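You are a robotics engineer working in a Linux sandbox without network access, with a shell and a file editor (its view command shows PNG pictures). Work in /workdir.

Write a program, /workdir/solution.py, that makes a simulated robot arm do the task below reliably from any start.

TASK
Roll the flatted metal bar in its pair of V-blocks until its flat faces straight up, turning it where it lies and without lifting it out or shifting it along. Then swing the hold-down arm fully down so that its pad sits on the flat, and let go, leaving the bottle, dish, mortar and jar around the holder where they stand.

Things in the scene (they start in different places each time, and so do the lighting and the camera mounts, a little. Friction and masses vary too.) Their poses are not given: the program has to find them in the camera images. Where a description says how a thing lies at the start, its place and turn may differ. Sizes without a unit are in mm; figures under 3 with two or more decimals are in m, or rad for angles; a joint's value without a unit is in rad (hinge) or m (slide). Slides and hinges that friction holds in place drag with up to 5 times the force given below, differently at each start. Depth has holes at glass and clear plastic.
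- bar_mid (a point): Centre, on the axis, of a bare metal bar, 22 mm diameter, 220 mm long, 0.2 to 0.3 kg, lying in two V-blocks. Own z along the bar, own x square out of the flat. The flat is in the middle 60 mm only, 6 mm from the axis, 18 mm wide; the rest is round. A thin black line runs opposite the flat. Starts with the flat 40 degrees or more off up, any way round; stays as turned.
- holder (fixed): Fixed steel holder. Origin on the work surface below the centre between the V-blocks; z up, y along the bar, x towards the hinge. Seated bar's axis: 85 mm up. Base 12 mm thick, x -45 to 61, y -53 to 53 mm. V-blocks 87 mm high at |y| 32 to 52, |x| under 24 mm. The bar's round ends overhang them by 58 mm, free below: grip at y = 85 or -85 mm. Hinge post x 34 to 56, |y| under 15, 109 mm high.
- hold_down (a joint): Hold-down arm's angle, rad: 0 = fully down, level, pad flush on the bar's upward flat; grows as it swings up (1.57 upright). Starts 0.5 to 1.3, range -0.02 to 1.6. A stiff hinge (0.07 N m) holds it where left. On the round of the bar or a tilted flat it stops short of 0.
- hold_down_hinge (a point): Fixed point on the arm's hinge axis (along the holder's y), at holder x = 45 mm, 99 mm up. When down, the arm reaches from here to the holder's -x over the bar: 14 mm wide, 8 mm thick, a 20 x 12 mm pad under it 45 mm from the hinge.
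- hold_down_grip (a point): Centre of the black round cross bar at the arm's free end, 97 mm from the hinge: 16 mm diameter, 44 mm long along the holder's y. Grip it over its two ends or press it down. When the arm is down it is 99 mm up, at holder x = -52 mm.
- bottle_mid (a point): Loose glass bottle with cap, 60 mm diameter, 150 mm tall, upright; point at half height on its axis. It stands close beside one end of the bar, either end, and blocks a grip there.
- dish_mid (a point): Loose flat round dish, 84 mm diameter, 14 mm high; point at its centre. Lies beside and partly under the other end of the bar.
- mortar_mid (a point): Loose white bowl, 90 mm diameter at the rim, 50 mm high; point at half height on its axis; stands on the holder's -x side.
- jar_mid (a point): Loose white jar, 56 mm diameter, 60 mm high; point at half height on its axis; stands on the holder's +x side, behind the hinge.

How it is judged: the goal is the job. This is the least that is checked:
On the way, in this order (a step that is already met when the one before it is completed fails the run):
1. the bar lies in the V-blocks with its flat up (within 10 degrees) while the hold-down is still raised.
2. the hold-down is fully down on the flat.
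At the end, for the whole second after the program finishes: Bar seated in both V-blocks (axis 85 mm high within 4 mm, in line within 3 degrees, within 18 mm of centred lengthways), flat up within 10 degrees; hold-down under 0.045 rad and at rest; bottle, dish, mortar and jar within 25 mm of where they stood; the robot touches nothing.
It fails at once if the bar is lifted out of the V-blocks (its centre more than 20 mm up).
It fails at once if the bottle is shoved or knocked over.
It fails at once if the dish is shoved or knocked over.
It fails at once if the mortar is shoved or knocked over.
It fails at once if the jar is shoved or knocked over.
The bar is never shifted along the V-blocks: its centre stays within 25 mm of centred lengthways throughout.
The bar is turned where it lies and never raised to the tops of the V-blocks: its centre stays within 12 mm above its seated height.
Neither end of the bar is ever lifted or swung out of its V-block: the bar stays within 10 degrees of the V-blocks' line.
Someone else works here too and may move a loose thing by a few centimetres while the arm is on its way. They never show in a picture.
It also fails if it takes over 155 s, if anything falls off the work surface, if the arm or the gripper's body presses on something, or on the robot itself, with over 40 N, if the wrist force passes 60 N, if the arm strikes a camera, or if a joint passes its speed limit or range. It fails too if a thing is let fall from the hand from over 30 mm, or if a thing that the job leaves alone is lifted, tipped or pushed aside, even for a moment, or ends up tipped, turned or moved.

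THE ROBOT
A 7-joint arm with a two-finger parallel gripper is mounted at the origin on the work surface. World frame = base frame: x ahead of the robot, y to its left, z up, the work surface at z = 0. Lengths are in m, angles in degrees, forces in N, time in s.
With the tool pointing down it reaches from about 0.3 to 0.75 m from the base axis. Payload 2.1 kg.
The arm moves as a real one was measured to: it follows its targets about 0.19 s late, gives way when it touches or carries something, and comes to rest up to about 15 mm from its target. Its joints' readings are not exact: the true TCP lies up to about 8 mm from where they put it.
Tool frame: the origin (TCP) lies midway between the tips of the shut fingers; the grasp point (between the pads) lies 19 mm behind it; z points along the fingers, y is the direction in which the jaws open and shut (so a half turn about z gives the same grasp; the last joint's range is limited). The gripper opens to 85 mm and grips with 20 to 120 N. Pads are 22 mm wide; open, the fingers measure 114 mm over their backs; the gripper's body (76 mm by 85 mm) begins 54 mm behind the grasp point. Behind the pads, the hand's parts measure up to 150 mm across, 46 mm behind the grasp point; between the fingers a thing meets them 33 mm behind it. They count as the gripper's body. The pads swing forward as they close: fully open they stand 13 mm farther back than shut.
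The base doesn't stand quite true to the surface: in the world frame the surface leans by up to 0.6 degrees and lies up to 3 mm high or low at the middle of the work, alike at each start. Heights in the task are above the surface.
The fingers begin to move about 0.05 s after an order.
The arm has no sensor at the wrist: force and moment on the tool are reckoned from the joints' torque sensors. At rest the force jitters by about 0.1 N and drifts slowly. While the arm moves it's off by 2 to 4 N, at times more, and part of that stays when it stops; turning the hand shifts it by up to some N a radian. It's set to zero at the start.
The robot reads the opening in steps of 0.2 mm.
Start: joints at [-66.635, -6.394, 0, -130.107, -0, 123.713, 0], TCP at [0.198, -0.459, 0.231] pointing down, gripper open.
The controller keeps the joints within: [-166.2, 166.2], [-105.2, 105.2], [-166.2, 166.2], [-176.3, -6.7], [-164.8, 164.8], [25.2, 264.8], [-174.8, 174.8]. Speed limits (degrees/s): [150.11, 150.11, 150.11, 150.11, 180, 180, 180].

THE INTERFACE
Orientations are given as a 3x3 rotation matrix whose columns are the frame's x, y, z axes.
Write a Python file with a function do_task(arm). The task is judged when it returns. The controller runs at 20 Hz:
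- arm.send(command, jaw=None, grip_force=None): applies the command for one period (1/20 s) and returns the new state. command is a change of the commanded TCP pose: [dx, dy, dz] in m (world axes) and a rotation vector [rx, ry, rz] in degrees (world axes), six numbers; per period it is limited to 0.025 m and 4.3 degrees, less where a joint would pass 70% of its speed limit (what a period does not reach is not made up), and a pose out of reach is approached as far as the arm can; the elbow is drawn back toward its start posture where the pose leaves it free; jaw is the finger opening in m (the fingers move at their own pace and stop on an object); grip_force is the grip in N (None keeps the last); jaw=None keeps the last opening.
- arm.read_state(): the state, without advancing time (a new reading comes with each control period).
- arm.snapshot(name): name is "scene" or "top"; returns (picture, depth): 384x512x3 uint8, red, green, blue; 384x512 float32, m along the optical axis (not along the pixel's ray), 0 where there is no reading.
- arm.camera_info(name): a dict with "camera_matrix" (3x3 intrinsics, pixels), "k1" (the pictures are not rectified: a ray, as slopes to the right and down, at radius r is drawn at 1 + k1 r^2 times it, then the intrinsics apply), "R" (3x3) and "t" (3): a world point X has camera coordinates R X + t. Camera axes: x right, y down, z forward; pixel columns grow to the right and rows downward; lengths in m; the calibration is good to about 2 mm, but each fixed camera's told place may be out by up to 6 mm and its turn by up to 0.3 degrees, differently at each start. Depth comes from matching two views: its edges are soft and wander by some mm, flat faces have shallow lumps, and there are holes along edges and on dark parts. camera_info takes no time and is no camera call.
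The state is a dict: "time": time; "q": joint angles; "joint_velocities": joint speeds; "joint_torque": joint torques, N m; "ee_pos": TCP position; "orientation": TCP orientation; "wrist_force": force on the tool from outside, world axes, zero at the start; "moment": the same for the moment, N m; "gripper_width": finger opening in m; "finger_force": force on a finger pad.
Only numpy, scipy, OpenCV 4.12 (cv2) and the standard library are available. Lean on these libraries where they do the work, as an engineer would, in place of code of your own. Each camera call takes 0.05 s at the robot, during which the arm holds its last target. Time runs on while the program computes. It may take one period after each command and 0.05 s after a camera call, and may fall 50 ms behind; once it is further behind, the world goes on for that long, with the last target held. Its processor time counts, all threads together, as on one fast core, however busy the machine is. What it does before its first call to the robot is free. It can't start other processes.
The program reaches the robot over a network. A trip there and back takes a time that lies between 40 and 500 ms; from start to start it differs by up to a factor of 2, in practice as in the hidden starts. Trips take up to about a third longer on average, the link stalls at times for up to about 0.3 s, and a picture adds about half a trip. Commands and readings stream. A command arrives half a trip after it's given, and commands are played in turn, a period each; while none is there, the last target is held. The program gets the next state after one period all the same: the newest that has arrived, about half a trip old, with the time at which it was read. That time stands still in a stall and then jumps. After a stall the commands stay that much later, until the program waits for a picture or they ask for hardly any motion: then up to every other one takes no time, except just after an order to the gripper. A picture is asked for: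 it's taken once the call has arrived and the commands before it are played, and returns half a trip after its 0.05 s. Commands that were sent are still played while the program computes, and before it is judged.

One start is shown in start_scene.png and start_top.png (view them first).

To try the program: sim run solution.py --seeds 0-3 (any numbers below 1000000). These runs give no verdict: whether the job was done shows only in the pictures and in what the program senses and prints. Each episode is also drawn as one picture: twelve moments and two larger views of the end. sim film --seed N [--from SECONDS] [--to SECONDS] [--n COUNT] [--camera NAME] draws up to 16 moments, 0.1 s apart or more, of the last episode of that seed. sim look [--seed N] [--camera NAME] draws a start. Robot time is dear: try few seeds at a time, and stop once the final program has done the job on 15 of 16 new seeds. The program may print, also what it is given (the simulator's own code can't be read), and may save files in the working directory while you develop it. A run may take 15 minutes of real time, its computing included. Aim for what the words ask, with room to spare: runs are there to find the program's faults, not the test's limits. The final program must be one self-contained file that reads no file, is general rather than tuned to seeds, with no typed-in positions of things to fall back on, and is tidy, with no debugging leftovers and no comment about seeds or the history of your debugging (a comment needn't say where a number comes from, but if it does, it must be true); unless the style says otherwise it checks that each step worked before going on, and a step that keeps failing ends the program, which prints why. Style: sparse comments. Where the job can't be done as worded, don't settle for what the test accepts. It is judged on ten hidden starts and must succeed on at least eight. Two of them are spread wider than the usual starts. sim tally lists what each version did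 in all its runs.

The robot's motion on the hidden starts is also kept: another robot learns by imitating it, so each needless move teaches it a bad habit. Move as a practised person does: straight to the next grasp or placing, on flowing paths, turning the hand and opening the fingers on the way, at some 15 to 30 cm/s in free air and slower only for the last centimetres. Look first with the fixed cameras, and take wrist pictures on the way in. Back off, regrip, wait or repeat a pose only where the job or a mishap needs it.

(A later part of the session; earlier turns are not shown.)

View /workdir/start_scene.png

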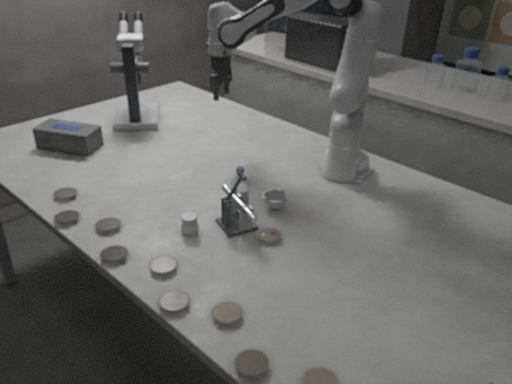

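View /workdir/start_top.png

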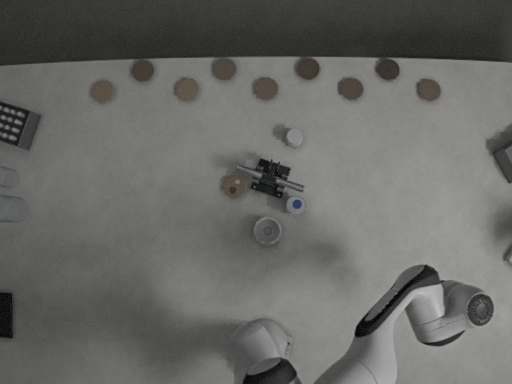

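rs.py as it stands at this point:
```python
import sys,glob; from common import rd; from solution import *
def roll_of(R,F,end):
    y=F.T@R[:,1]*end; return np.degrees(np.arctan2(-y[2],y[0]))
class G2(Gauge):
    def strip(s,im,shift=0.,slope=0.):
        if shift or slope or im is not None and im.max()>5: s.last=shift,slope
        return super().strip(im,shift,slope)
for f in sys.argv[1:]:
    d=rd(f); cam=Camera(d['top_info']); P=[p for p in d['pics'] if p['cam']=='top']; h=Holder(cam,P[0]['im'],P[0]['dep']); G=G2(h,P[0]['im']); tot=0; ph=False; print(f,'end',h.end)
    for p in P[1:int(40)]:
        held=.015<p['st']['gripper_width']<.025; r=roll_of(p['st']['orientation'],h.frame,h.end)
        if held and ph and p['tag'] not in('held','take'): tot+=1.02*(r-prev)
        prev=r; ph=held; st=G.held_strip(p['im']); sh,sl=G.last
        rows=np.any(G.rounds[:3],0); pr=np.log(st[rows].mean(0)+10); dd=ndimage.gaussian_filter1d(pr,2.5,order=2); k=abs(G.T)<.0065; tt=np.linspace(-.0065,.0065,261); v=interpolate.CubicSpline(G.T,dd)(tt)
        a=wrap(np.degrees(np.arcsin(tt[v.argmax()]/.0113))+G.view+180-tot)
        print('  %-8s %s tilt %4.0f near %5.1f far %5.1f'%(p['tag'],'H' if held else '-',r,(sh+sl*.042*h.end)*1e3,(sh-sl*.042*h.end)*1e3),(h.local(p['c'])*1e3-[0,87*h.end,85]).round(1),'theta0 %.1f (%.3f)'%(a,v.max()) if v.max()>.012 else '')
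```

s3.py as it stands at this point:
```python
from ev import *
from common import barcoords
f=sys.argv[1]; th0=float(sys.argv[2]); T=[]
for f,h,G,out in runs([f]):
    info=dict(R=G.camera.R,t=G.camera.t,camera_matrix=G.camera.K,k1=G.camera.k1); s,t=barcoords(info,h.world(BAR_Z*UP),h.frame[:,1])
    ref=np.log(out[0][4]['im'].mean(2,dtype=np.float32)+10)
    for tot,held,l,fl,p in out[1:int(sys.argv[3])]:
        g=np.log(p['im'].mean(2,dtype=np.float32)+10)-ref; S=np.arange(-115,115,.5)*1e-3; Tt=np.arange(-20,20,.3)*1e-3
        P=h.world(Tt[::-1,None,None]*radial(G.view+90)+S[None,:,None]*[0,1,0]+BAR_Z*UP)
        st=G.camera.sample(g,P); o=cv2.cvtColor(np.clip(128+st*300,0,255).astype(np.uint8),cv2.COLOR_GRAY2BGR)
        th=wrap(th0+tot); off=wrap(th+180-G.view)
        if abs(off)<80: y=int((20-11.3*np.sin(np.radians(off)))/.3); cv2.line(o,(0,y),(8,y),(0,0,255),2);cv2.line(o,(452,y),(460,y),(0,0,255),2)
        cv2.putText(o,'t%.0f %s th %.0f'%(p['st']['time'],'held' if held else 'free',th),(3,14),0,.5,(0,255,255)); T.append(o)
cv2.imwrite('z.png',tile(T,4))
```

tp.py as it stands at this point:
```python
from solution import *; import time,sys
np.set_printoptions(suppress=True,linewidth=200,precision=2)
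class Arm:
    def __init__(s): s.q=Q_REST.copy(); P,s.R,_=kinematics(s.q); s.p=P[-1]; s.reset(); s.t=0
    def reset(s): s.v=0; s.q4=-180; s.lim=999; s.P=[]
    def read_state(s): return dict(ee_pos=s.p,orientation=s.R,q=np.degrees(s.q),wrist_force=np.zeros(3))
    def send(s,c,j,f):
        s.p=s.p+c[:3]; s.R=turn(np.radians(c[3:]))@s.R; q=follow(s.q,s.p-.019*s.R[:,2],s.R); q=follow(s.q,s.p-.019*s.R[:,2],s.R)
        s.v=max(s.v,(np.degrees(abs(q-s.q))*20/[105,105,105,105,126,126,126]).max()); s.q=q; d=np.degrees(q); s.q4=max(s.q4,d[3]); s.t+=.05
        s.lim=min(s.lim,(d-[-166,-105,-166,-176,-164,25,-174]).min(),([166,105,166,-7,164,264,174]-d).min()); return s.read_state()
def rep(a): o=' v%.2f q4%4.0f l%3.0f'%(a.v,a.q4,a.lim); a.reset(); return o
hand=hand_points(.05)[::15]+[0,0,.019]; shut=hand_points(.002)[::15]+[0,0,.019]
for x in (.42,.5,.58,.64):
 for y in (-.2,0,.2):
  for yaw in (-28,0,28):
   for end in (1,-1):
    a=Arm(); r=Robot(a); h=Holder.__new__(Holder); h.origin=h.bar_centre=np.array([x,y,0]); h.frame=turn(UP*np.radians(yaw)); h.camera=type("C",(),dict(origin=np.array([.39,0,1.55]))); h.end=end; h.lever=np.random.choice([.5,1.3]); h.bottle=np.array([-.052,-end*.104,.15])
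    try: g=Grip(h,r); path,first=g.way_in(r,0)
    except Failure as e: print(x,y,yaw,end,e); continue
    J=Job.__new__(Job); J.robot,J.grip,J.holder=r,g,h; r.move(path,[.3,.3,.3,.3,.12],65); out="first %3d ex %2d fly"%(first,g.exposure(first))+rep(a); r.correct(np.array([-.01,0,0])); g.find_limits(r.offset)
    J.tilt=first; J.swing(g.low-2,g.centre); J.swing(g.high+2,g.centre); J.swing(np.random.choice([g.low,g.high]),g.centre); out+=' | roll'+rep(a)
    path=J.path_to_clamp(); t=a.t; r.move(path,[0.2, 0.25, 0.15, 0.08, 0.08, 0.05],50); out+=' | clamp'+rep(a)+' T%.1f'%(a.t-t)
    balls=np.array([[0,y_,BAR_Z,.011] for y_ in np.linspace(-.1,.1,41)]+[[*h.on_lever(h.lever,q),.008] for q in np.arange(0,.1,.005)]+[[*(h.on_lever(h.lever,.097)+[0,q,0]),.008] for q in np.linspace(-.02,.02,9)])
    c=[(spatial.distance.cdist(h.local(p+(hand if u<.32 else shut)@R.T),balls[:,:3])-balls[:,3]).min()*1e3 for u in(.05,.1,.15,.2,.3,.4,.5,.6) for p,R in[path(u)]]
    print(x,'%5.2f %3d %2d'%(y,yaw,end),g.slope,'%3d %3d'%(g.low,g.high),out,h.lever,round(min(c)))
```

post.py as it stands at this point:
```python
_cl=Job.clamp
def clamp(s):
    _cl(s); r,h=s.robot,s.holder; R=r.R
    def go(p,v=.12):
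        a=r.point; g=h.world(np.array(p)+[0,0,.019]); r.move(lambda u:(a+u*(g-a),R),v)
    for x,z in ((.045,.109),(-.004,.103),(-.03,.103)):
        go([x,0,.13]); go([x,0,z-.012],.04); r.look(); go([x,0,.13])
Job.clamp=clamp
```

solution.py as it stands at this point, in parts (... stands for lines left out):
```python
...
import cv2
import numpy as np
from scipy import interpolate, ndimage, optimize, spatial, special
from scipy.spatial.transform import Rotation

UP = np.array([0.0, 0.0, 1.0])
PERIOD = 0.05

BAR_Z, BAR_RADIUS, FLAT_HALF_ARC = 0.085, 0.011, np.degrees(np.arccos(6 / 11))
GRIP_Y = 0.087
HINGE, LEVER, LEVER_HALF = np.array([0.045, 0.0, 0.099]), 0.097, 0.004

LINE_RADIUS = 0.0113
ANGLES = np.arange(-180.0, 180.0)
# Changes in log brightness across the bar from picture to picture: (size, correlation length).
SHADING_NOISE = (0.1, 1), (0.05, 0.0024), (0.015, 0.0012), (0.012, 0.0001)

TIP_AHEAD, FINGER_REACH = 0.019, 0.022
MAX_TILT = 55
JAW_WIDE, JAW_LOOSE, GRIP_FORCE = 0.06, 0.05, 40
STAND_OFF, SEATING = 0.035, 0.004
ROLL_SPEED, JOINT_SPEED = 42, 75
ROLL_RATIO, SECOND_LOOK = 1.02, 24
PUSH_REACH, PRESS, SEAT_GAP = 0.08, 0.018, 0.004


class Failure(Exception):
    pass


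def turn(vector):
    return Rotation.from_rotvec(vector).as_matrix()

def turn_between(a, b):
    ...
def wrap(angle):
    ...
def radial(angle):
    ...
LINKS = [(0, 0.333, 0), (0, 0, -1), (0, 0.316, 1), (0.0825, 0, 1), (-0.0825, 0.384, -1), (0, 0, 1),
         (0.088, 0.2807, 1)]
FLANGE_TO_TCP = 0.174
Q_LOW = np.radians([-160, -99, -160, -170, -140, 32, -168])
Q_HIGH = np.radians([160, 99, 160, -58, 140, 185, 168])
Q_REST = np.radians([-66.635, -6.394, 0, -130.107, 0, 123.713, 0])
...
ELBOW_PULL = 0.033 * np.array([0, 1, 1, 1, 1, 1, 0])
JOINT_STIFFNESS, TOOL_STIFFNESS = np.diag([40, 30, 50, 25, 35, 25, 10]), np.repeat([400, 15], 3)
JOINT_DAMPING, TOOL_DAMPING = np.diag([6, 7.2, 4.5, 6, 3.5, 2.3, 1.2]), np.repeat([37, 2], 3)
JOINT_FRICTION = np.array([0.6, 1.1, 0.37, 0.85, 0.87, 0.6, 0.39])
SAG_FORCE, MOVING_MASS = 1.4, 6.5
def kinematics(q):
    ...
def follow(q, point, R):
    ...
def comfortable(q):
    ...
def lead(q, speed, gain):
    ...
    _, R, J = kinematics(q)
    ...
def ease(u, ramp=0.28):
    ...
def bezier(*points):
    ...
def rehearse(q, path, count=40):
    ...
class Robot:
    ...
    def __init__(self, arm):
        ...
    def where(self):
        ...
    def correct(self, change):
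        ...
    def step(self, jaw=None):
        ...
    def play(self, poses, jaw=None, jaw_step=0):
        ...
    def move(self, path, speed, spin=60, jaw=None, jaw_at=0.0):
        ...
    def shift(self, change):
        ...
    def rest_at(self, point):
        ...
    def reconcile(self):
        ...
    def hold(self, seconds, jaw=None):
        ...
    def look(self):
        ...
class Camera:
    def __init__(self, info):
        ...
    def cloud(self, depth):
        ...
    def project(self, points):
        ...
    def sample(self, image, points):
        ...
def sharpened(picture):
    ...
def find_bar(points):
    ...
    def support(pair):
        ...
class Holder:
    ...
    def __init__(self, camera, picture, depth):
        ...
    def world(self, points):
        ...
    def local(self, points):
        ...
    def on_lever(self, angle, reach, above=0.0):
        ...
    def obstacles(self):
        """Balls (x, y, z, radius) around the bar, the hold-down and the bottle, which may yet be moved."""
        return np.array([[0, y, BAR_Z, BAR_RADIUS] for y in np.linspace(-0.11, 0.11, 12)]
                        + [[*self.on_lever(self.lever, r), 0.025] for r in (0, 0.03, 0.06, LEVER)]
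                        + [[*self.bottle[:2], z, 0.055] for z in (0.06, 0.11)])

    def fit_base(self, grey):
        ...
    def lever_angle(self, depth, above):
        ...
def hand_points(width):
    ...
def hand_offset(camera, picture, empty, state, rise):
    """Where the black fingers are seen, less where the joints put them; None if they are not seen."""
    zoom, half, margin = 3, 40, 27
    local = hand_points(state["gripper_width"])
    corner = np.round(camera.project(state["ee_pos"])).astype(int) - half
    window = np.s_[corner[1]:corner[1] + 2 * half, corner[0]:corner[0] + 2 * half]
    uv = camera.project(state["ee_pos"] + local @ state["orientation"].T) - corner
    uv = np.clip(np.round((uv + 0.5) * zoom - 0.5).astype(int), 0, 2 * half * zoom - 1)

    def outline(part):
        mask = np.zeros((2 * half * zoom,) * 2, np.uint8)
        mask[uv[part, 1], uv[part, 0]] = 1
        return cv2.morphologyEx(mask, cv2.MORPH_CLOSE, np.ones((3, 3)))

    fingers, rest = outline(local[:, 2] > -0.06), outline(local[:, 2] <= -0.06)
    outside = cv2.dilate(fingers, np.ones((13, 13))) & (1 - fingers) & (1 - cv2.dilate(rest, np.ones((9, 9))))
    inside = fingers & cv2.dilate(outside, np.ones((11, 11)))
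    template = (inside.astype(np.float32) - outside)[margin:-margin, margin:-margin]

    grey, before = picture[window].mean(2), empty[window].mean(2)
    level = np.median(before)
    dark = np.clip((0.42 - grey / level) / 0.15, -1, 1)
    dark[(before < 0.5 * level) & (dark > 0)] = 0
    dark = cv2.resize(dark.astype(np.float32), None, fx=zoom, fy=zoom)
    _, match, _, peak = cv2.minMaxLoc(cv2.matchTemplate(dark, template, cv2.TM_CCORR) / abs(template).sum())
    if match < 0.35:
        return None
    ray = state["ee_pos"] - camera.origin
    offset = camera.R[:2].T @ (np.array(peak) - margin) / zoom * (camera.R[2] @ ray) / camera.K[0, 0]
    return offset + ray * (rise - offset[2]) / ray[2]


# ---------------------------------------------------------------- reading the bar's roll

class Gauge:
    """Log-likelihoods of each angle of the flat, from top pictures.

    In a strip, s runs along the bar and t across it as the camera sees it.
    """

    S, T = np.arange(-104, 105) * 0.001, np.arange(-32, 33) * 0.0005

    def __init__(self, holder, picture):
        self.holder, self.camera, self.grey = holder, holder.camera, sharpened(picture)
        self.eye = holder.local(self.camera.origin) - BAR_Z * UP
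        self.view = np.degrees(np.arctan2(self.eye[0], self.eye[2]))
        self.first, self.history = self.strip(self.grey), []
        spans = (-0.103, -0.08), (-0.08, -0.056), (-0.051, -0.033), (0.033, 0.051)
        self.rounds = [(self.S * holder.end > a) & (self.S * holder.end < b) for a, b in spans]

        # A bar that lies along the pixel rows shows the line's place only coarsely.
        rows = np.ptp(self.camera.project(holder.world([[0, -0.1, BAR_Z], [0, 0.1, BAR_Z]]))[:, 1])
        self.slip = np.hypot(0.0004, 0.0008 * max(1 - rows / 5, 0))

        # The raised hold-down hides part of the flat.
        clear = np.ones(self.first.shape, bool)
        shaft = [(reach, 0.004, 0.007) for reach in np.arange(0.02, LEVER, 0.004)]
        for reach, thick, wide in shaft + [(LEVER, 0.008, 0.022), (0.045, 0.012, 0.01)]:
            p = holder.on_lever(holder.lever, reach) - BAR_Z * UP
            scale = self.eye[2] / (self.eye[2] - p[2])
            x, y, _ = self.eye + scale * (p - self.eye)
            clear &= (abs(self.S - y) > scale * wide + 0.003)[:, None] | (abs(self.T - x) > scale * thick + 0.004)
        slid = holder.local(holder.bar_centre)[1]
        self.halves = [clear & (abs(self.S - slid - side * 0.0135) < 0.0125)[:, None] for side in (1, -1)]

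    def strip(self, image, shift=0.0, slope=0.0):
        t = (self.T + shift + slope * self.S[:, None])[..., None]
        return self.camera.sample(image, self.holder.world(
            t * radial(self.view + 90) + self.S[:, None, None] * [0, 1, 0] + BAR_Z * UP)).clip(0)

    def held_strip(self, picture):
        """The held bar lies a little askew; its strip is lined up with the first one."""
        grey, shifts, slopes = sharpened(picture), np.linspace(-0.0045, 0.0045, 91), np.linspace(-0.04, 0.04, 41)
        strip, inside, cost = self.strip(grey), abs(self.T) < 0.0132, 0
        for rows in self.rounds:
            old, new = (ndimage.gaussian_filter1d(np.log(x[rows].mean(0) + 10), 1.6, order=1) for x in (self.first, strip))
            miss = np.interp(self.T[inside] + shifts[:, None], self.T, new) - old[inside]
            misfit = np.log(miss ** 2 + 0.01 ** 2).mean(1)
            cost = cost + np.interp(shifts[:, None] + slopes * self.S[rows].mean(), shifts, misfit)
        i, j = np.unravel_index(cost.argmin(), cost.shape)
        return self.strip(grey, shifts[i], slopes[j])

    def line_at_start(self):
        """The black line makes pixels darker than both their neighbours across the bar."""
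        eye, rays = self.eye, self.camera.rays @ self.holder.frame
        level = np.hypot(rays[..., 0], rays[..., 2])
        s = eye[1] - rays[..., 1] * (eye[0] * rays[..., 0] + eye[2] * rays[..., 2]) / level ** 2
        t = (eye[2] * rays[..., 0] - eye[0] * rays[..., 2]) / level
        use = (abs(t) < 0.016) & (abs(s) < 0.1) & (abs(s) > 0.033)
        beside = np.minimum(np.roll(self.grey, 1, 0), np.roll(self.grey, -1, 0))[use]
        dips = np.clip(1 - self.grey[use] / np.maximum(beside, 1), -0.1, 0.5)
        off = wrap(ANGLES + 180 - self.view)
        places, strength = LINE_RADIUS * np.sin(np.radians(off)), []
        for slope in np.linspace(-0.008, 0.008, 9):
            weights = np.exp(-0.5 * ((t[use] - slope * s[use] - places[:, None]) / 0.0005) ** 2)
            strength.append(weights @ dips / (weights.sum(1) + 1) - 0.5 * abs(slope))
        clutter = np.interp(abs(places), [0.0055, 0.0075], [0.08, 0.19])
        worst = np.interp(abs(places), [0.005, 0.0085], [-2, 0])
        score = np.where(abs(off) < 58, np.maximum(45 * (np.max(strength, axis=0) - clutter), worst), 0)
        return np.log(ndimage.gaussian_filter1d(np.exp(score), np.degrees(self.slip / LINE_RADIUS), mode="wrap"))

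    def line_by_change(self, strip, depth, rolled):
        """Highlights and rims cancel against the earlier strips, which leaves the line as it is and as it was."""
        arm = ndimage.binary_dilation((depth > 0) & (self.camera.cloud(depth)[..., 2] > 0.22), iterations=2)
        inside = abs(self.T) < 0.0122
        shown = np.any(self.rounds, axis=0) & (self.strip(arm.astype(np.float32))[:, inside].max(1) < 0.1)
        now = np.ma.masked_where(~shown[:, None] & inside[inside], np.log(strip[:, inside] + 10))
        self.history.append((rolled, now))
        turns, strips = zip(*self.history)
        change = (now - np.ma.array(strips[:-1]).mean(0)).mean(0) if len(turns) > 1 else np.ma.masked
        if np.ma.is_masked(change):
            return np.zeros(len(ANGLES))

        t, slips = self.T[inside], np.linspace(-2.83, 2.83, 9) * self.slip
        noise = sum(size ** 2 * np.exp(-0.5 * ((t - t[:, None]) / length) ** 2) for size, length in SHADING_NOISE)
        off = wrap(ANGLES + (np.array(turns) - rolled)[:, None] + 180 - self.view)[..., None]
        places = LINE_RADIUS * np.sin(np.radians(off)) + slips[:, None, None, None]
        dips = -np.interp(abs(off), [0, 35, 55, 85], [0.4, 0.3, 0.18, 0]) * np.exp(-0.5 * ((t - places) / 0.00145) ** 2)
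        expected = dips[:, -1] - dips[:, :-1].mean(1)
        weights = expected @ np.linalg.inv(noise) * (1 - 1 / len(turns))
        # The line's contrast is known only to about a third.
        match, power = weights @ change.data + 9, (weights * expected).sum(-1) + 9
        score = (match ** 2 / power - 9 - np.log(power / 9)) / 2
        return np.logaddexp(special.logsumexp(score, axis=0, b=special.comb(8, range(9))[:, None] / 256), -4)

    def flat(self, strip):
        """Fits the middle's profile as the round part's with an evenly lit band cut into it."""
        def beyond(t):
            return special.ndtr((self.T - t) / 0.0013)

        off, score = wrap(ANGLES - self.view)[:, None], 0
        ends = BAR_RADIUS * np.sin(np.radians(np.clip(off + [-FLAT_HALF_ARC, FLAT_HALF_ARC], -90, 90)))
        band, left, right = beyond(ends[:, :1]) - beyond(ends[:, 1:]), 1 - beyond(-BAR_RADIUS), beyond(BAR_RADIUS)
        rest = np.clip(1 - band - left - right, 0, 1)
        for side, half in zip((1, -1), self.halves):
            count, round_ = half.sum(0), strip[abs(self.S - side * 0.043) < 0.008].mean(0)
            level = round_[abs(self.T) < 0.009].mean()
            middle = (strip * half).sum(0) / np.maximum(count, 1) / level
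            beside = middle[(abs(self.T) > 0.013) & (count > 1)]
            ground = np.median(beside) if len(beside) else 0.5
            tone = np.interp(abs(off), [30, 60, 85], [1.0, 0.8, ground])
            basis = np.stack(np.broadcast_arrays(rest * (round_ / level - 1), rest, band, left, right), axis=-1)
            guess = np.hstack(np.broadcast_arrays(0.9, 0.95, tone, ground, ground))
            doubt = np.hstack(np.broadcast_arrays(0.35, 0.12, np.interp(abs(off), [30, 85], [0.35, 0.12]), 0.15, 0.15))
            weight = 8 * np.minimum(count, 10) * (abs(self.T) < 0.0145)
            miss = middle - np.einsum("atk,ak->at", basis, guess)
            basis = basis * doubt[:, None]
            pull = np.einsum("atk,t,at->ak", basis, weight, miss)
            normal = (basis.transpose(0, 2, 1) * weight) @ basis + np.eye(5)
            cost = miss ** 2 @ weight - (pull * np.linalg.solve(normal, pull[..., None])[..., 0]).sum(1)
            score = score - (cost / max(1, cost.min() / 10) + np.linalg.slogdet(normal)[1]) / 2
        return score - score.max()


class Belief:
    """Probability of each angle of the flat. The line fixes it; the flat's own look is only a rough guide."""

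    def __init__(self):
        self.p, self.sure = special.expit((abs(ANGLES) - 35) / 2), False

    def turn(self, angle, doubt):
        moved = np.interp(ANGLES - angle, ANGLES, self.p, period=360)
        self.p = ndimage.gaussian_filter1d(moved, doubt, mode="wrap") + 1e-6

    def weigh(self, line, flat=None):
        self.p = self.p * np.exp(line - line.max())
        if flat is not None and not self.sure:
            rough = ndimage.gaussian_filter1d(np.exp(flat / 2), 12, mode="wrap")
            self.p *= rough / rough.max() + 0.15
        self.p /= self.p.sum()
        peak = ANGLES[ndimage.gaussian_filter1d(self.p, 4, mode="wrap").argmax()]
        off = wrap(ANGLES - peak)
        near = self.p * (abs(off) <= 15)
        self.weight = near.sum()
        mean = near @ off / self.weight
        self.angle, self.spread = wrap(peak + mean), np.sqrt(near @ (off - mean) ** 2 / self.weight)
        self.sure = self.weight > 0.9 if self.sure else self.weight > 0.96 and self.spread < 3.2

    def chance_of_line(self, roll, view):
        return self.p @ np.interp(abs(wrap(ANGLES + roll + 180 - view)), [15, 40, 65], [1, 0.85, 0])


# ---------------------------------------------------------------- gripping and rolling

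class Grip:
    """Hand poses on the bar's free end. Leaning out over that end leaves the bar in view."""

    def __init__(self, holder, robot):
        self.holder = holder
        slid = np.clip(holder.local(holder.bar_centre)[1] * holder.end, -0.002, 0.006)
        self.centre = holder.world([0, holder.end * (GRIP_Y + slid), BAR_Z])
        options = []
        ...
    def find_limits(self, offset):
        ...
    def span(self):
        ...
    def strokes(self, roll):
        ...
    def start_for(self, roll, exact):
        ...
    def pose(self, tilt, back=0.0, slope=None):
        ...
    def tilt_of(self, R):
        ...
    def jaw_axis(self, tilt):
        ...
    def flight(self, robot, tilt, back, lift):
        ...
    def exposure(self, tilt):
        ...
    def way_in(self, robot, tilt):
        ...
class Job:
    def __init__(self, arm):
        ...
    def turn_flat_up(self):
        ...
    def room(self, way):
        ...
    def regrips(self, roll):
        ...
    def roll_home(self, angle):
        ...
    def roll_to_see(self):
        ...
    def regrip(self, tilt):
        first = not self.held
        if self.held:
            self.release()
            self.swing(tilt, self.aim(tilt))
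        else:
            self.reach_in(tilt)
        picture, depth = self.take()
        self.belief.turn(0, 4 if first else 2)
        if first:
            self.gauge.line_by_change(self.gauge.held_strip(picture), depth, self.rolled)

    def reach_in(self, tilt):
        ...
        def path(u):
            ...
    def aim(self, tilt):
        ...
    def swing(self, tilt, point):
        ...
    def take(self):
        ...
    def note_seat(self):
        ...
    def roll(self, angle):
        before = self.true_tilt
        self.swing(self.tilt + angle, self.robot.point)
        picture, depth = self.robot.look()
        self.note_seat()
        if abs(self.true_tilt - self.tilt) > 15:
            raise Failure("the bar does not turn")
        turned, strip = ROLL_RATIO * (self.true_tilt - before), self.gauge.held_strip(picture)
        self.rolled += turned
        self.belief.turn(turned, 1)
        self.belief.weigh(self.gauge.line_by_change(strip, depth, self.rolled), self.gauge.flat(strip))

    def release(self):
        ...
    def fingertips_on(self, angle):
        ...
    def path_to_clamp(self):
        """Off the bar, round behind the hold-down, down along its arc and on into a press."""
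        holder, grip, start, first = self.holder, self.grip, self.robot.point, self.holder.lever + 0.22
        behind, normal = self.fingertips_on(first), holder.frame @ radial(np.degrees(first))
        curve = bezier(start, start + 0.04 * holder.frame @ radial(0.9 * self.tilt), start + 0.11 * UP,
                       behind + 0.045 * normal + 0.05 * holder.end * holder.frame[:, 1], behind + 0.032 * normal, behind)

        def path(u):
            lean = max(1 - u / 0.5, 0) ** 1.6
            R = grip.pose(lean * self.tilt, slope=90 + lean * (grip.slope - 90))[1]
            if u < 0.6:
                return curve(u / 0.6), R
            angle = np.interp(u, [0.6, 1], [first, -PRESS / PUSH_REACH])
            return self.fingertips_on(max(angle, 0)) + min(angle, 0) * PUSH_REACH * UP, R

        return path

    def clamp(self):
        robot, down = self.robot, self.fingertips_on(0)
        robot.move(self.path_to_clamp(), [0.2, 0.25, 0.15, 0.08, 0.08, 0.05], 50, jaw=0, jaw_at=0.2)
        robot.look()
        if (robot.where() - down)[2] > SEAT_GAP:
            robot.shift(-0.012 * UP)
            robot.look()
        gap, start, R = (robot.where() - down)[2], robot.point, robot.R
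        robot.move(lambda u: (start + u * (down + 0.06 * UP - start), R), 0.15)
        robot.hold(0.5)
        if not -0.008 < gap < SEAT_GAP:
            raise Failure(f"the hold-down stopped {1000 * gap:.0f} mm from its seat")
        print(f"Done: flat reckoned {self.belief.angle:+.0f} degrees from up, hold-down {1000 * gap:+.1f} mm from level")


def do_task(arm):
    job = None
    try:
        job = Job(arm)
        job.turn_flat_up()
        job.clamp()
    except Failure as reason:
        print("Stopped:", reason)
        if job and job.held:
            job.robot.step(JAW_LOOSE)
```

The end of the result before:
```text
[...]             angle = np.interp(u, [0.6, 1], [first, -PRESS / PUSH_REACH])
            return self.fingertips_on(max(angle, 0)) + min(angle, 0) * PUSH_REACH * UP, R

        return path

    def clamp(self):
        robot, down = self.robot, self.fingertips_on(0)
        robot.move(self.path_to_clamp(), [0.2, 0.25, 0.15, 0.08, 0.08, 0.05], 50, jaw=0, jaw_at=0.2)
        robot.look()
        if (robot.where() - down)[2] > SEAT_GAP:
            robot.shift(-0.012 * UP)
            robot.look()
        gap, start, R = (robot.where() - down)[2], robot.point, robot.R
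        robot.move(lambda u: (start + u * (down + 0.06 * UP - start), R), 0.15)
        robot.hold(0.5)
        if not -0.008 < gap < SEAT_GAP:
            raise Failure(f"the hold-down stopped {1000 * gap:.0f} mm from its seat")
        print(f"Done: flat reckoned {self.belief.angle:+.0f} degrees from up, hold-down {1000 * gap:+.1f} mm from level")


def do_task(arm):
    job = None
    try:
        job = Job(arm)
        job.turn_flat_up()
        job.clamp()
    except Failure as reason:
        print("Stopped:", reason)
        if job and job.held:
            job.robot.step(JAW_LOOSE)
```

```bash
cd /workdir && python - <<'E'
import re
s=open('solution.py').read()
def rep(a,b):
    global s
    assert s.count(a)==1,(s.count(a),a); s=s.replace(a,b)
s=re.sub(r'\bgain\b','accel',s)
i=s.index("BAR_Z, BAR_RADIUS"); j=s.index("class Failure")
s=s[:i]+'''BAR_Z, BAR_RADIUS, FLAT_HALF_ARC = 0.085, 0.011, np.degrees(np.arccos(6 / 11))
HINGE, LEVER, LEVER_HALF = np.array([0.045, 0.0, 0.099]), 0.097, 0.004

ANGLES, LINE_RADIUS = np.arange(-180.0, 180.0), 0.0113
# Changes in log brightness across the bar from picture to picture: (size, correlation length).
SHADING_NOISE = (0.1, 1), (0.05, 0.0024), (0.015, 0.0012), (0.012, 0.0001)

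TIP_AHEAD, FINGER_REACH = 0.019, 0.022  # grasp point to the TCP, and to where the shut fingers touch
JAW_WIDE, JAW_LOOSE, GRIP_FORCE = 0.07, 0.05, 40
GRIP_Y, STAND_OFF, SEATING = 0.087, 0.035, 0.004
MAX_TILT, SECOND_LOOK = 55, 24
ROLL_SPEED, JOINT_SPEED = 42, 75
ROLL_RATIO = 1.02  # the bar's turn per turn of the hand
PUSH_REACH, PRESS, SEAT_GAP = 0.08, 0.018, 0.004


'''+s[j:]
rep('''    """Hand poses on the bar's free end. Leaning out over that end leaves the bar in view."""
''','''    """Hand poses on the bar's free end: tilt is about the bar, slope is between the fingers and the bar.

    Leaning out over the end leaves the bar in view.
    """
''')
rep("""        curve = bezier(start, start + 0.04 * holder.frame @ radial(0.9 * self.tilt), start + 0.11 * UP,
                       behind + 0.045 * normal + 0.05 * holder.end * holder.frame[:, 1], behind + 0.032 * normal, behind)
""","""        out, aside = holder.frame @ radial(0.9 * self.tilt), holder.end * holder.frame[:, 1]
        curve = bezier(start, start + 0.04 * out, start + 0.11 * UP,
                       behind + 0.045 * normal + 0.05 * aside, behind + 0.032 * normal, behind)
""")
rep("""        print(f"Done: flat reckoned {self.belief.angle:+.0f} degrees from up, hold-down {1000 * gap:+.1f} mm from level")
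""","""        return gap
""")
rep("""        job.clamp()
""","""        gap = job.clamp()
        print(f"Done: flat reckoned at {job.belief.angle:+.1f} degrees, hold-down {1000 * gap:+.1f} mm from level")
""")
rep("""            old, new = (ndimage.gaussian_filter1d(np.log(x[rows].mean(0) + 10), 1.6, order=1) for x in (self.first, strip))
""","""            profiles = np.log(np.array([self.first[rows].mean(0), strip[rows].mean(0)]) + 10)
            old, new = ndimage.gaussian_filter1d(profiles, 1.6, order=1)
""")
rep("""        if first:
            self.gauge.line_by_change(""","""        if first:  # only stores the strip that later ones are compared with
            self.gauge.line_by_change(""")
open('solution.py','w').write(s)
E
awk 'length>120{print FILENAME": "FNR}' solution.py; python -m pyflakes solution.py 2>/dev/null; sed 's/(-28,0,28)/(-50,50)/; s/(.42,.5,.58,.64)/(.42,.52,.62)/' tp.py > tp3.py; python tp3.py; sim run solution.py --seeds 100-107
```

```text
0.42 -0.20 -50  1 50 -55  48 first   0 ex 39 fly v0.44 q4-102 l 39 | roll v0.52 q4 -50 l 31 | clamp v0.60 q4-124 l 29 T4.1 0.5 8
0.42 -0.20 -50 -1 50 -55  55 first   0 ex 47 fly v0.66 q4-130 l 30 | roll v0.63 q4-104 l 15 | clamp v0.81 q4-120 l 13 T6.6 1.3 7
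0.42 -0.20  50  1 62   1  55 first  43 ex 44 fly v0.44 q4-130 l 21 | roll v0.64 q4-144 l 11 | clamp v0.56 q4-137 l  3 T3.8 0.5 10
0.42 -0.20  50 -1 50 -55  32 first   0 ex 49 fly v0.88 q4 -62 l 44 | roll v0.44 q4 -54 l 41 | clamp v0.69 q4 -60 l 33 T3.5 0.5 12
0.42  0.00 -50  1 50 -55  52 first   0 ex 44 fly v0.53 q4 -95 l 38 | roll v0.40 q4 -54 l 30 | clamp v0.66 q4-110 l 22 T5.2 1.3 6
0.42  0.00 -50 -1 50   9  55 first  19 ex 46 fly v0.58 q4-130 l 16 | roll v0.40 q4-135 l 11 | clamp v0.66 q4-135 l 10 T4.9 1.3 14
0.42  0.00  50  1 50   9  55 first  25 ex 48 fly v0.44 q4-130 l 19 | roll v0.39 q4-134 l 12 | clamp v0.64 q4-137 l 22 T5.2 1.3 10
0.42  0.00  50 -1 50 -55  52 first   0 ex 44 fly v0.74 q4 -94 l 37 | roll v0.40 q4 -54 l 30 | clamp v0.58 q4-110 l 22 T3.9 0.5 10
0.42  0.20 -50  1 50 -55  32 first   0 ex 49 fly v0.63 q4 -66 l 31 | roll v0.44 q4 -54 l 41 | clamp v0.56 q4 -60 l 33 T4.8 1.3 12
0.42  0.20 -50 -1 62   0  55 first  42 ex 43 fly v0.55 q4-130 l 20 | roll v0.66 q4-144 l 11 | clamp v0.87 q4-136 l  3 T4.4 0.5 14
0.42  0.20  50  1 50 -55  55 first  17 ex 52 fly v0.45 q4-128 l 25 | roll v0.63 q4-104 l 14 | clamp v0.83 q4-120 l 13 T6.6 1.3 6
0.42  0.20  50 -1 50 -55  48 first   0 ex 39 fly v0.64 q4-103 l 28 | roll v0.63 q4 -50 l 31 | clamp v0.53 q4 -59 l 29 T5.1 1.3 11
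0.52 -0.20 -50  1 74 -55  32 first  29 ex 41 fly v0.56 q4 -55 l 45 | roll v0.76 q4 -46 l 39 | clamp v0.56 q4 -59 l 47 T4.5 1.3 12
0.52 -0.20 -50 -1 50 -55  55 first   0 ex 45 fly v0.69 q4-128 l 41 | roll v0.68 q4 -88 l 24 | clamp v0.87 q4 -99 l 23 T7.0 1.3 7
0.52 -0.20  50  1 50  -4  55 first  26 ex 40 fly v0.57 q4-130 l 25 | roll v0.65 q4-134 l 20 | clamp v0.59 q4-111 l  8 T5.2 1.3 10
0.52 -0.20  50 -1 74 -55  32 first -31 ex 43 fly v0.58 q4 -87 l 46 | roll v0.35 q4 -55 l 45 | clamp v0.73 q4 -87 l 51 T5.0 1.3 8
0.52  0.00 -50  1 62 -55  24 first  17 ex 40 fly v0.87 q4 -63 l 35 | roll v0.47 q4 -55 l 46 | clamp v0.56 q4-102 l 41 T3.8 0.5 8
0.52  0.00 -50 -1 50 -24  55 first   6 ex 40 fly v0.70 q4-130 l 23 | roll v0.73 q4-120 l 20 | clamp v0.80 q4-123 l 17 T5.1 0.5 12
0.52  0.00  50  1 50 -24  55 first   6 ex 40 fly v0.56 q4-130 l 23 | roll v0.73 q4-120 l 20 | clamp v0.80 q4-123 l 17 T5.1 0.5 12
0.52  0.00  50 -1 62 -55  24 first  17 ex 40 fly v0.88 q4 -62 l 40 | roll v0.47 q4 -55 l 46 | clamp v0.56 q4-102 l 41 T3.8 0.5 10
0.52  0.20 -50  1 74 -55  32 first -31 ex 43 fly v0.50 q4 -86 l 35 | roll v0.37 q4 -55 l 45 | clamp v0.73 q4 -87 l 51 T5.0 1.3 7
0.52  0.20 -50 -1 62   0  55 first  42 ex 43 fly v0.54 q4-130 l 27 | roll v0.74 q4-127 l 26 | clamp v0.87 q4-110 l  8 T5.6 1.3 14
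0.52  0.20  50  1 50 -55  55 first   0 ex 45 fly v0.46 q4-130 l 19 | roll v0.64 q4 -88 l 23 | clamp v0.87 q4 -99 l 23 T7.0 1.3 6
0.52  0.20  50 -1 74 -55  32 first  29 ex 41 fly v0.87 q4 -53 l 32 | roll v0.69 q4 -46 l 39 | clamp v0.87 q4 -99 l 47 T5.4 1.3 8
0.62 -0.20 -50  1 84 -55  12 first -55 ex 44 fly v0.61 q4-109 l 45 | roll v0.72 q4 -49 l 42 | clamp v0.62 q4 -62 l 51 T4.5 1.3 13
0.62 -0.20 -50 -1 50 -48  55 first   0 ex 42 fly v0.69 q4-115 l 45 | roll v0.70 q4 -64 l 22 | clamp v0.55 q4 -71 l 46 T3.9 0.5 10
0.62 -0.20  50  1 74 -32  55 first  46 ex 45 fly v0.37 q4 -97 l 41 | roll v0.72 q4 -97 l-10 | clamp v0.87 q4 -93 l -6 T3.3 0.5 11
0.62 -0.20  50 -1 84 -55   4 first -37 ex 42 fly v0.50 q4 -78 l 46 | roll v0.46 q4 -54 l 44 | clamp v0.63 q4 -61 l 51 T3.1 0.5 14
0.62  0.00 -50  1 84 -55  20 first -43 ex 40 fly v0.42 q4-101 l 39 | roll v0.59 q4 -48 l 41 | clamp v0.64 q4 -59 l 49 T3.1 0.5 13
0.62  0.00 -50 -1 50 -24  55 first  12 ex 39 fly v0.73 q4-128 l 38 | roll v0.71 q4-102 l 22 | clamp v0.86 q4 -86 l 31 T6.5 1.3 12
0.62  0.00  50  1 50 -24  55 first  12 ex 39 fly v0.48 q4-125 l 32 | roll v0.66 q4-101 l 24 | clamp v0.86 q4 -86 l 31 T6.5 1.3 12
0.62  0.00  50 -1 84 -55  20 first -43 ex 40 fly v0.54 q4-106 l 41 | roll v0.64 q4 -48 l 41 | clamp v0.64 q4 -59 l 49 T3.1 0.5 12
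0.62  0.20 -50  1 84 -55   4 first -43 ex 47 fly v0.47 q4 -74 l 37 | roll v0.46 q4 -54 l 46 | clamp v0.41 q4 -61 l 51 T4.5 1.3 13
0.62  0.20 -50 -1 50  -7  55 first  29 ex 40 fly v0.73 q4-128 l 31 | roll v0.73 q4-115 l 26 | clamp v0.79 q4 -85 l 13 T5.2 1.3 10
0.62  0.20  50  1 50 -48  55 first   0 ex 42 fly v0.41 q4-113 l 27 | roll v0.64 q4 -64 l 22 | clamp v0.58 q4 -71 l 46 T3.9 0.5 10
0.62  0.20  50 -1 84 -55  12 first -55 ex 44 fly v0.70 q4-113 l 33 | roll v0.71 q4 -49 l 42 | clamp v0.56 q4 -62 l 51 T4.5 1.3 14
seed 100: ran (38.23 s, 0.12 s of it while the program computed)
  peaks (forces smoothed over 0.04 s; joint_speed as a share of its limit): {'wrist_N': 16.62, 'joint_speed': 0.47}
  printed:
    Done: flat reckoned at -1.7 degrees, hold-down +0.4 mm from level
seed 101: ran (33.97 s, 0.13 s of it while the program computed)
  peaks (forces smoothed over 0.04 s; joint_speed as a share of its limit): {'wrist_N': 13.37, 'joint_speed': 0.4}
  printed:
    Done: flat reckoned at +0.5 degrees, hold-down -0.5 mm from level
seed 102: ran (28.69 s, 0.13 s of it while the program computed)
  peaks (forces smoothed over 0.04 s; joint_speed as a share of its limit): {'wrist_N': 12.75, 'joint_speed': 0.49}
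  printed:
    Done: flat reckoned at +0.9 degrees, hold-down -1.4 mm from level
seed 103: ran (34.6 s, 0.12 s of it while the program computed)
  peaks (forces smoothed over 0.04 s; joint_speed as a share of its limit): {'wrist_N': 16.51, 'joint_speed': 0.43}
  printed:
    Done: flat reckoned at +1.3 degrees, hold-down -0.5 mm from level
seed 104: ran (36.51 s, 0.15 s of it while the program computed)
  peaks (forces smoothed over 0.04 s; joint_speed as a share of its limit): {'wrist_N': 14.23, 'joint_speed': 0.32}
  printed:
    Done: flat reckoned at +1.3 degrees, hold-down -1.9 mm from level
seed 105: ran (48.26 s, 0.17 s of it while the program computed)
  peaks (forces smoothed over 0.04 s; joint_speed as a share of its limit): {'wrist_N': 15.15, 'joint_speed': 0.43}
  printed:
    Done: flat reckoned at -0.3 degrees, hold-down +3.5 mm from level
seed 106: ran (38.87 s, 0.1 s of it while the program computed)
  peaks (forces smoothed over 0.04 s; joint_speed as a share of its limit): {'wrist_N': 16.62, 'joint_speed': 0.43}
  printed:
    Done: flat reckoned at -1.3 degrees, hold-down -0.6 mm from level
seed 107: ran (44.48 s, 0.1 s of it while the program computed)
  peaks (forces smoothed over 0.04 s; joint_speed as a share of its limit): {'wrist_N': 16.83, 'joint_speed': 0.52}
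  printed:
    Done: flat reckoned at -0.9 degrees, hold-down -0.1 mm from level
seed 100 drawn, picture: /workdir/pics/film_57_100.png
seed 101 drawn, picture: /workdir/pics/film_57_101.png
seed 102 drawn, picture: /workdir/pics/film_57_102.png
seed 103 drawn, picture: /workdir/pics/film_57_103.png
seed 104 drawn, picture: /workdir/pics/film_57_104.png
seed 105 drawn, picture: /workdir/pics/film_57_105.png
seed 106 drawn, picture: /workdir/pics/film_57_106.png
seed 107 drawn, picture: /workdir/pics/film_57_107.png
8 run
```

```bash
cd /workdir && sed -i 's/    _cl(s); r,h/    gap=_cl(s); r,h/' post.py && sed -i 's/^Job.clamp=clamp/    return gap\nJob.clamp=clamp/' post.py && cat solution.py hx.py post.py full.py > exp.py; sim run exp.py --seeds 105
```

View /workdir/pics/film_57_105.png

```text
seed 105: ran (58.58 s, 0.48 s of it while the program computed)
  peaks (forces smoothed over 0.04 s; joint_speed as a share of its limit): {'wrist_N': 15.32, 'joint_speed': 0.43}
  printed:
    origin [ 0.6    0.14  -0.007] yaw 0 end 1.0 lever 1.04 window 50 -55 16
      0.0    look line -159 (0.0) flat -102.0 -> -102.1 +-8.2 
     10.2 took at 13 seat 1.2 looks 2 offset [ 6.1 11.3 -6.6]
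     13.7    look line 139 (31.0) flat -138.0 -> 139.3 +-1.4 SURE
          (rolled -69 to tilt -56) [ 2.2 89.6 82.2]
     20.3 took at 13 seat 1.0 looks 5 offset [ 5.5 11.3 -4.9]
     22.7    look line 91 (12.8) flat 70.0 -> 92.5 +-1.8 SURE
          (rolled -46 to tilt -33) [ 2.  89.9 83.8]
     28.8 took at 13 seat 0.6 looks 8 offset [ 4.7 11.3 -5.3]
     31.3    look line 45 (1.3) flat 87.0 -> 45.2 +-2.6 SURE
          (rolled -45 to tilt -33) [ 1.6 89.9 83.6]
     37.2 took at 13 seat 0.4 looks 11 offset [ 4.2 11.3 -5.5]
     39.6    look line 86 (1.5) flat 35.0 -> -0.3 +-3.3 SURE
          (rolled -44 to tilt -32) [ 1.3 89.9 83.7]
    Done: flat reckoned at -0.3 degrees, hold-down +3.5 mm from level
    clamp tip [-27.6  -0.5 109.5] F [-7.2 -8.1 15.7]
    clamp tip [ 46.7  -0.3 112.5] F [-6.8 -8.4 10.9]
    clamp tip [ -3.6  -0.2 108.8] F [-8.2 -6.4 12.3]
    clamp tip [-29.4   0.6 109.8] F [-8.5 -6.5 15.3]
     56.8 maxF 19.2
    f_600_640
seed 105 drawn, picture: /workdir/pics/film_58_105.png
1 run
```

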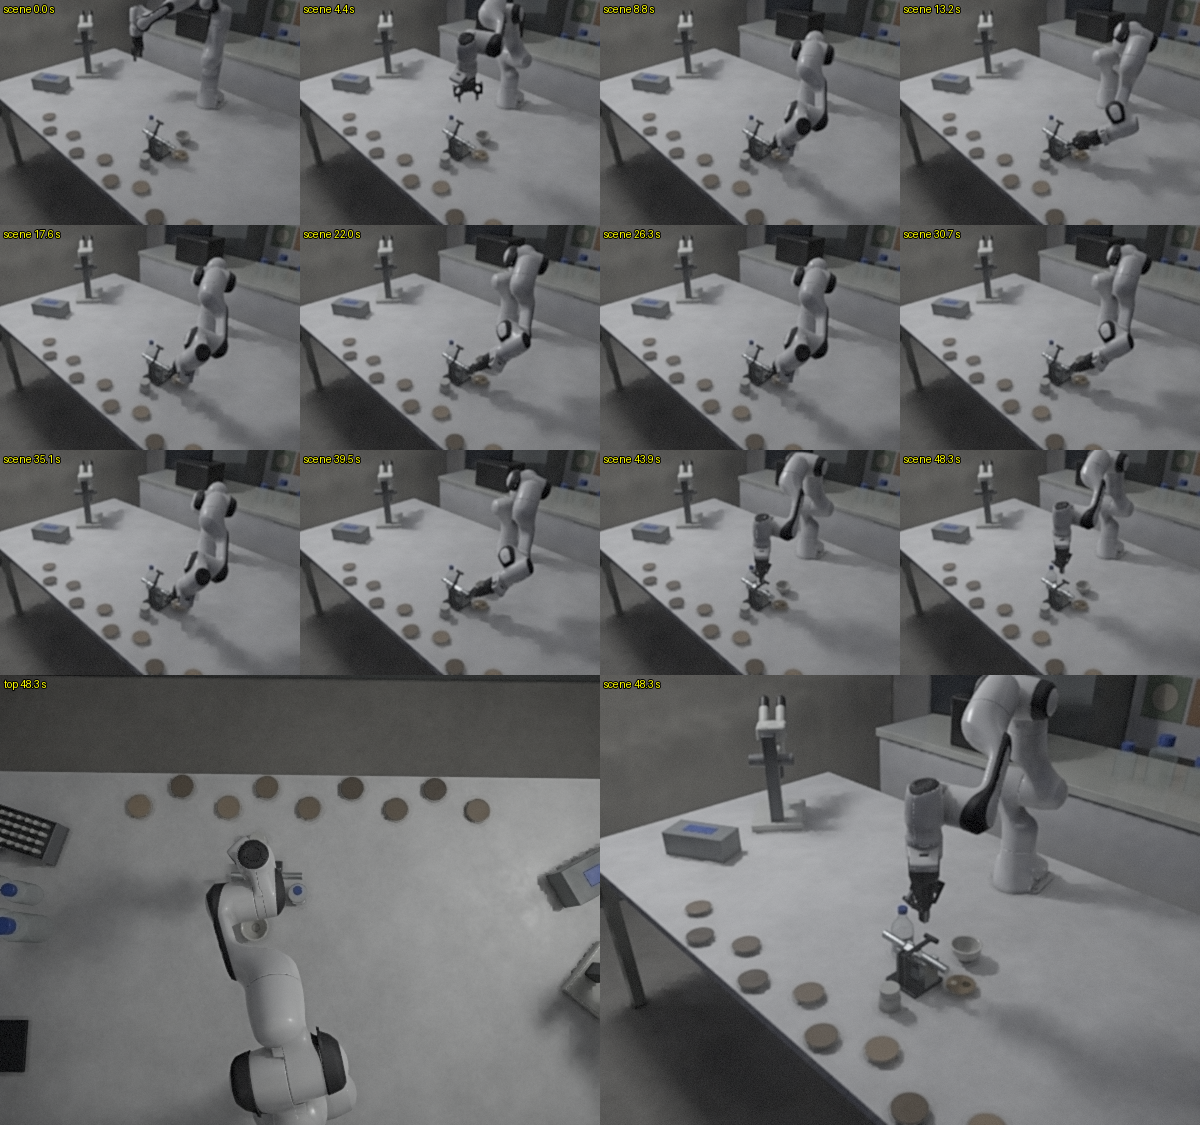

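```bash
cd /workdir && python rp2.py data/f_600_640.z; python rs.py data/f_600_640.z | head -22; python s3.py data/f_600_640.z -151 17
```

View /workdir/z.png

```text
f_600_640.z slant 0.1 g0f t-179 off39: +1.9(4) | g1H t12 off39: +1.5(83) | g1H t-56 off-31: +4.2(8) | g1f t13 off-31: +23.0(55) | g2H t12 off-31: +1.9(1)
data/f_600_640.z end 1.0
  reach_in - tilt   11 near   0.0 far   0.2 [ 5.  24.7 25.8] 
  take     - tilt   13 near   0.0 far   0.2 [-0.5  2.5 -1.4] 
  take     H tilt   13 near   0.0 far   0.0 [ 0.9  1.6 -1.6] 
  roll     H tilt  -56 near  -0.2 far  -1.4 [ 2.2  2.6 -2.8] 
  take     - tilt   13 near  -0.1 far  -0.3 [ 3.   1.6 -2.1] theta0 -113.9 (0.029)
  take     - tilt   13 near  -0.1 far  -0.3 [ 1.1  0.7 -0.7] theta0 -113.9 (0.028)
  take     H tilt   13 near   0.1 far  -1.5 [ 0.9  0.9 -0.5] 
  roll     H tilt  -33 near  -0.2 far  -1.4 [ 2.   2.9 -1.2] theta0 -106.8 (0.020)
  take     - tilt   13 near  -0.1 far  -0.1 [ 3.7  2.2 -2.6] theta0 -36.5 (0.013)
  take     - tilt   13 near  -0.1 far  -0.1 [ 0.6  1.8 -1. ] theta0 -36.5 (0.014)
  take     H tilt   13 near   0.2 far  -1.4 [ 0.4  1.8 -1. ] theta0 -106.8 (0.014)
  roll     H tilt  -33 near   0.2 far  -1.6 [ 1.6  2.9 -1.4] 
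  take     - tilt   13 near   0.1 far  -0.3 [ 3.7  2.2 -2.6] theta0 -57.8 (0.013)
  take     - tilt   13 near   0.2 far  -0.2 [ 0.5  1.8 -0.9] theta0 -58.4 (0.013)
  take     H tilt   13 near   0.1 far  -1.5 [ 0.2  1.8 -0.9] 
  roll     H tilt  -32 near   0.4 far  -1.6 [ 1.3  2.9 -1.3] 
  clamp    - tilt   -0 near   1.6 far   0.2 [-27.6 -87.5  43.5] 
  clamp    - tilt   -0 near   2.1 far   0.5 [ 46.7 -87.3  46.5] 
  clamp    - tilt   -0 near   4.6 far   1.2 [ -3.6 -87.2  42.8] 
  clamp    - tilt    0 near  -0.2 far  -0.4 [-29.4 -86.4  43.8] 
Traceback (most recent call last):
  File "/workdir/s3.py", line 4, in <module>
    for f,h,G,out in runs([f]):
                     ~~~~^^^^^
  File "/workdir/ev.py", line 12, in runs
    cam=Camera(d['top_info']); P=[p for p in d['pics'] if p['cam']=='top']; h=Holder(cam,P[0]['im'],P[0]['dep']); G=Gauge(h); tot=0; prev=None; out=[]; ph=False
                                                                                                                    ~~~~~^^^
TypeError: Gauge.__init__() missing 1 required positional argument: 'picture'
```

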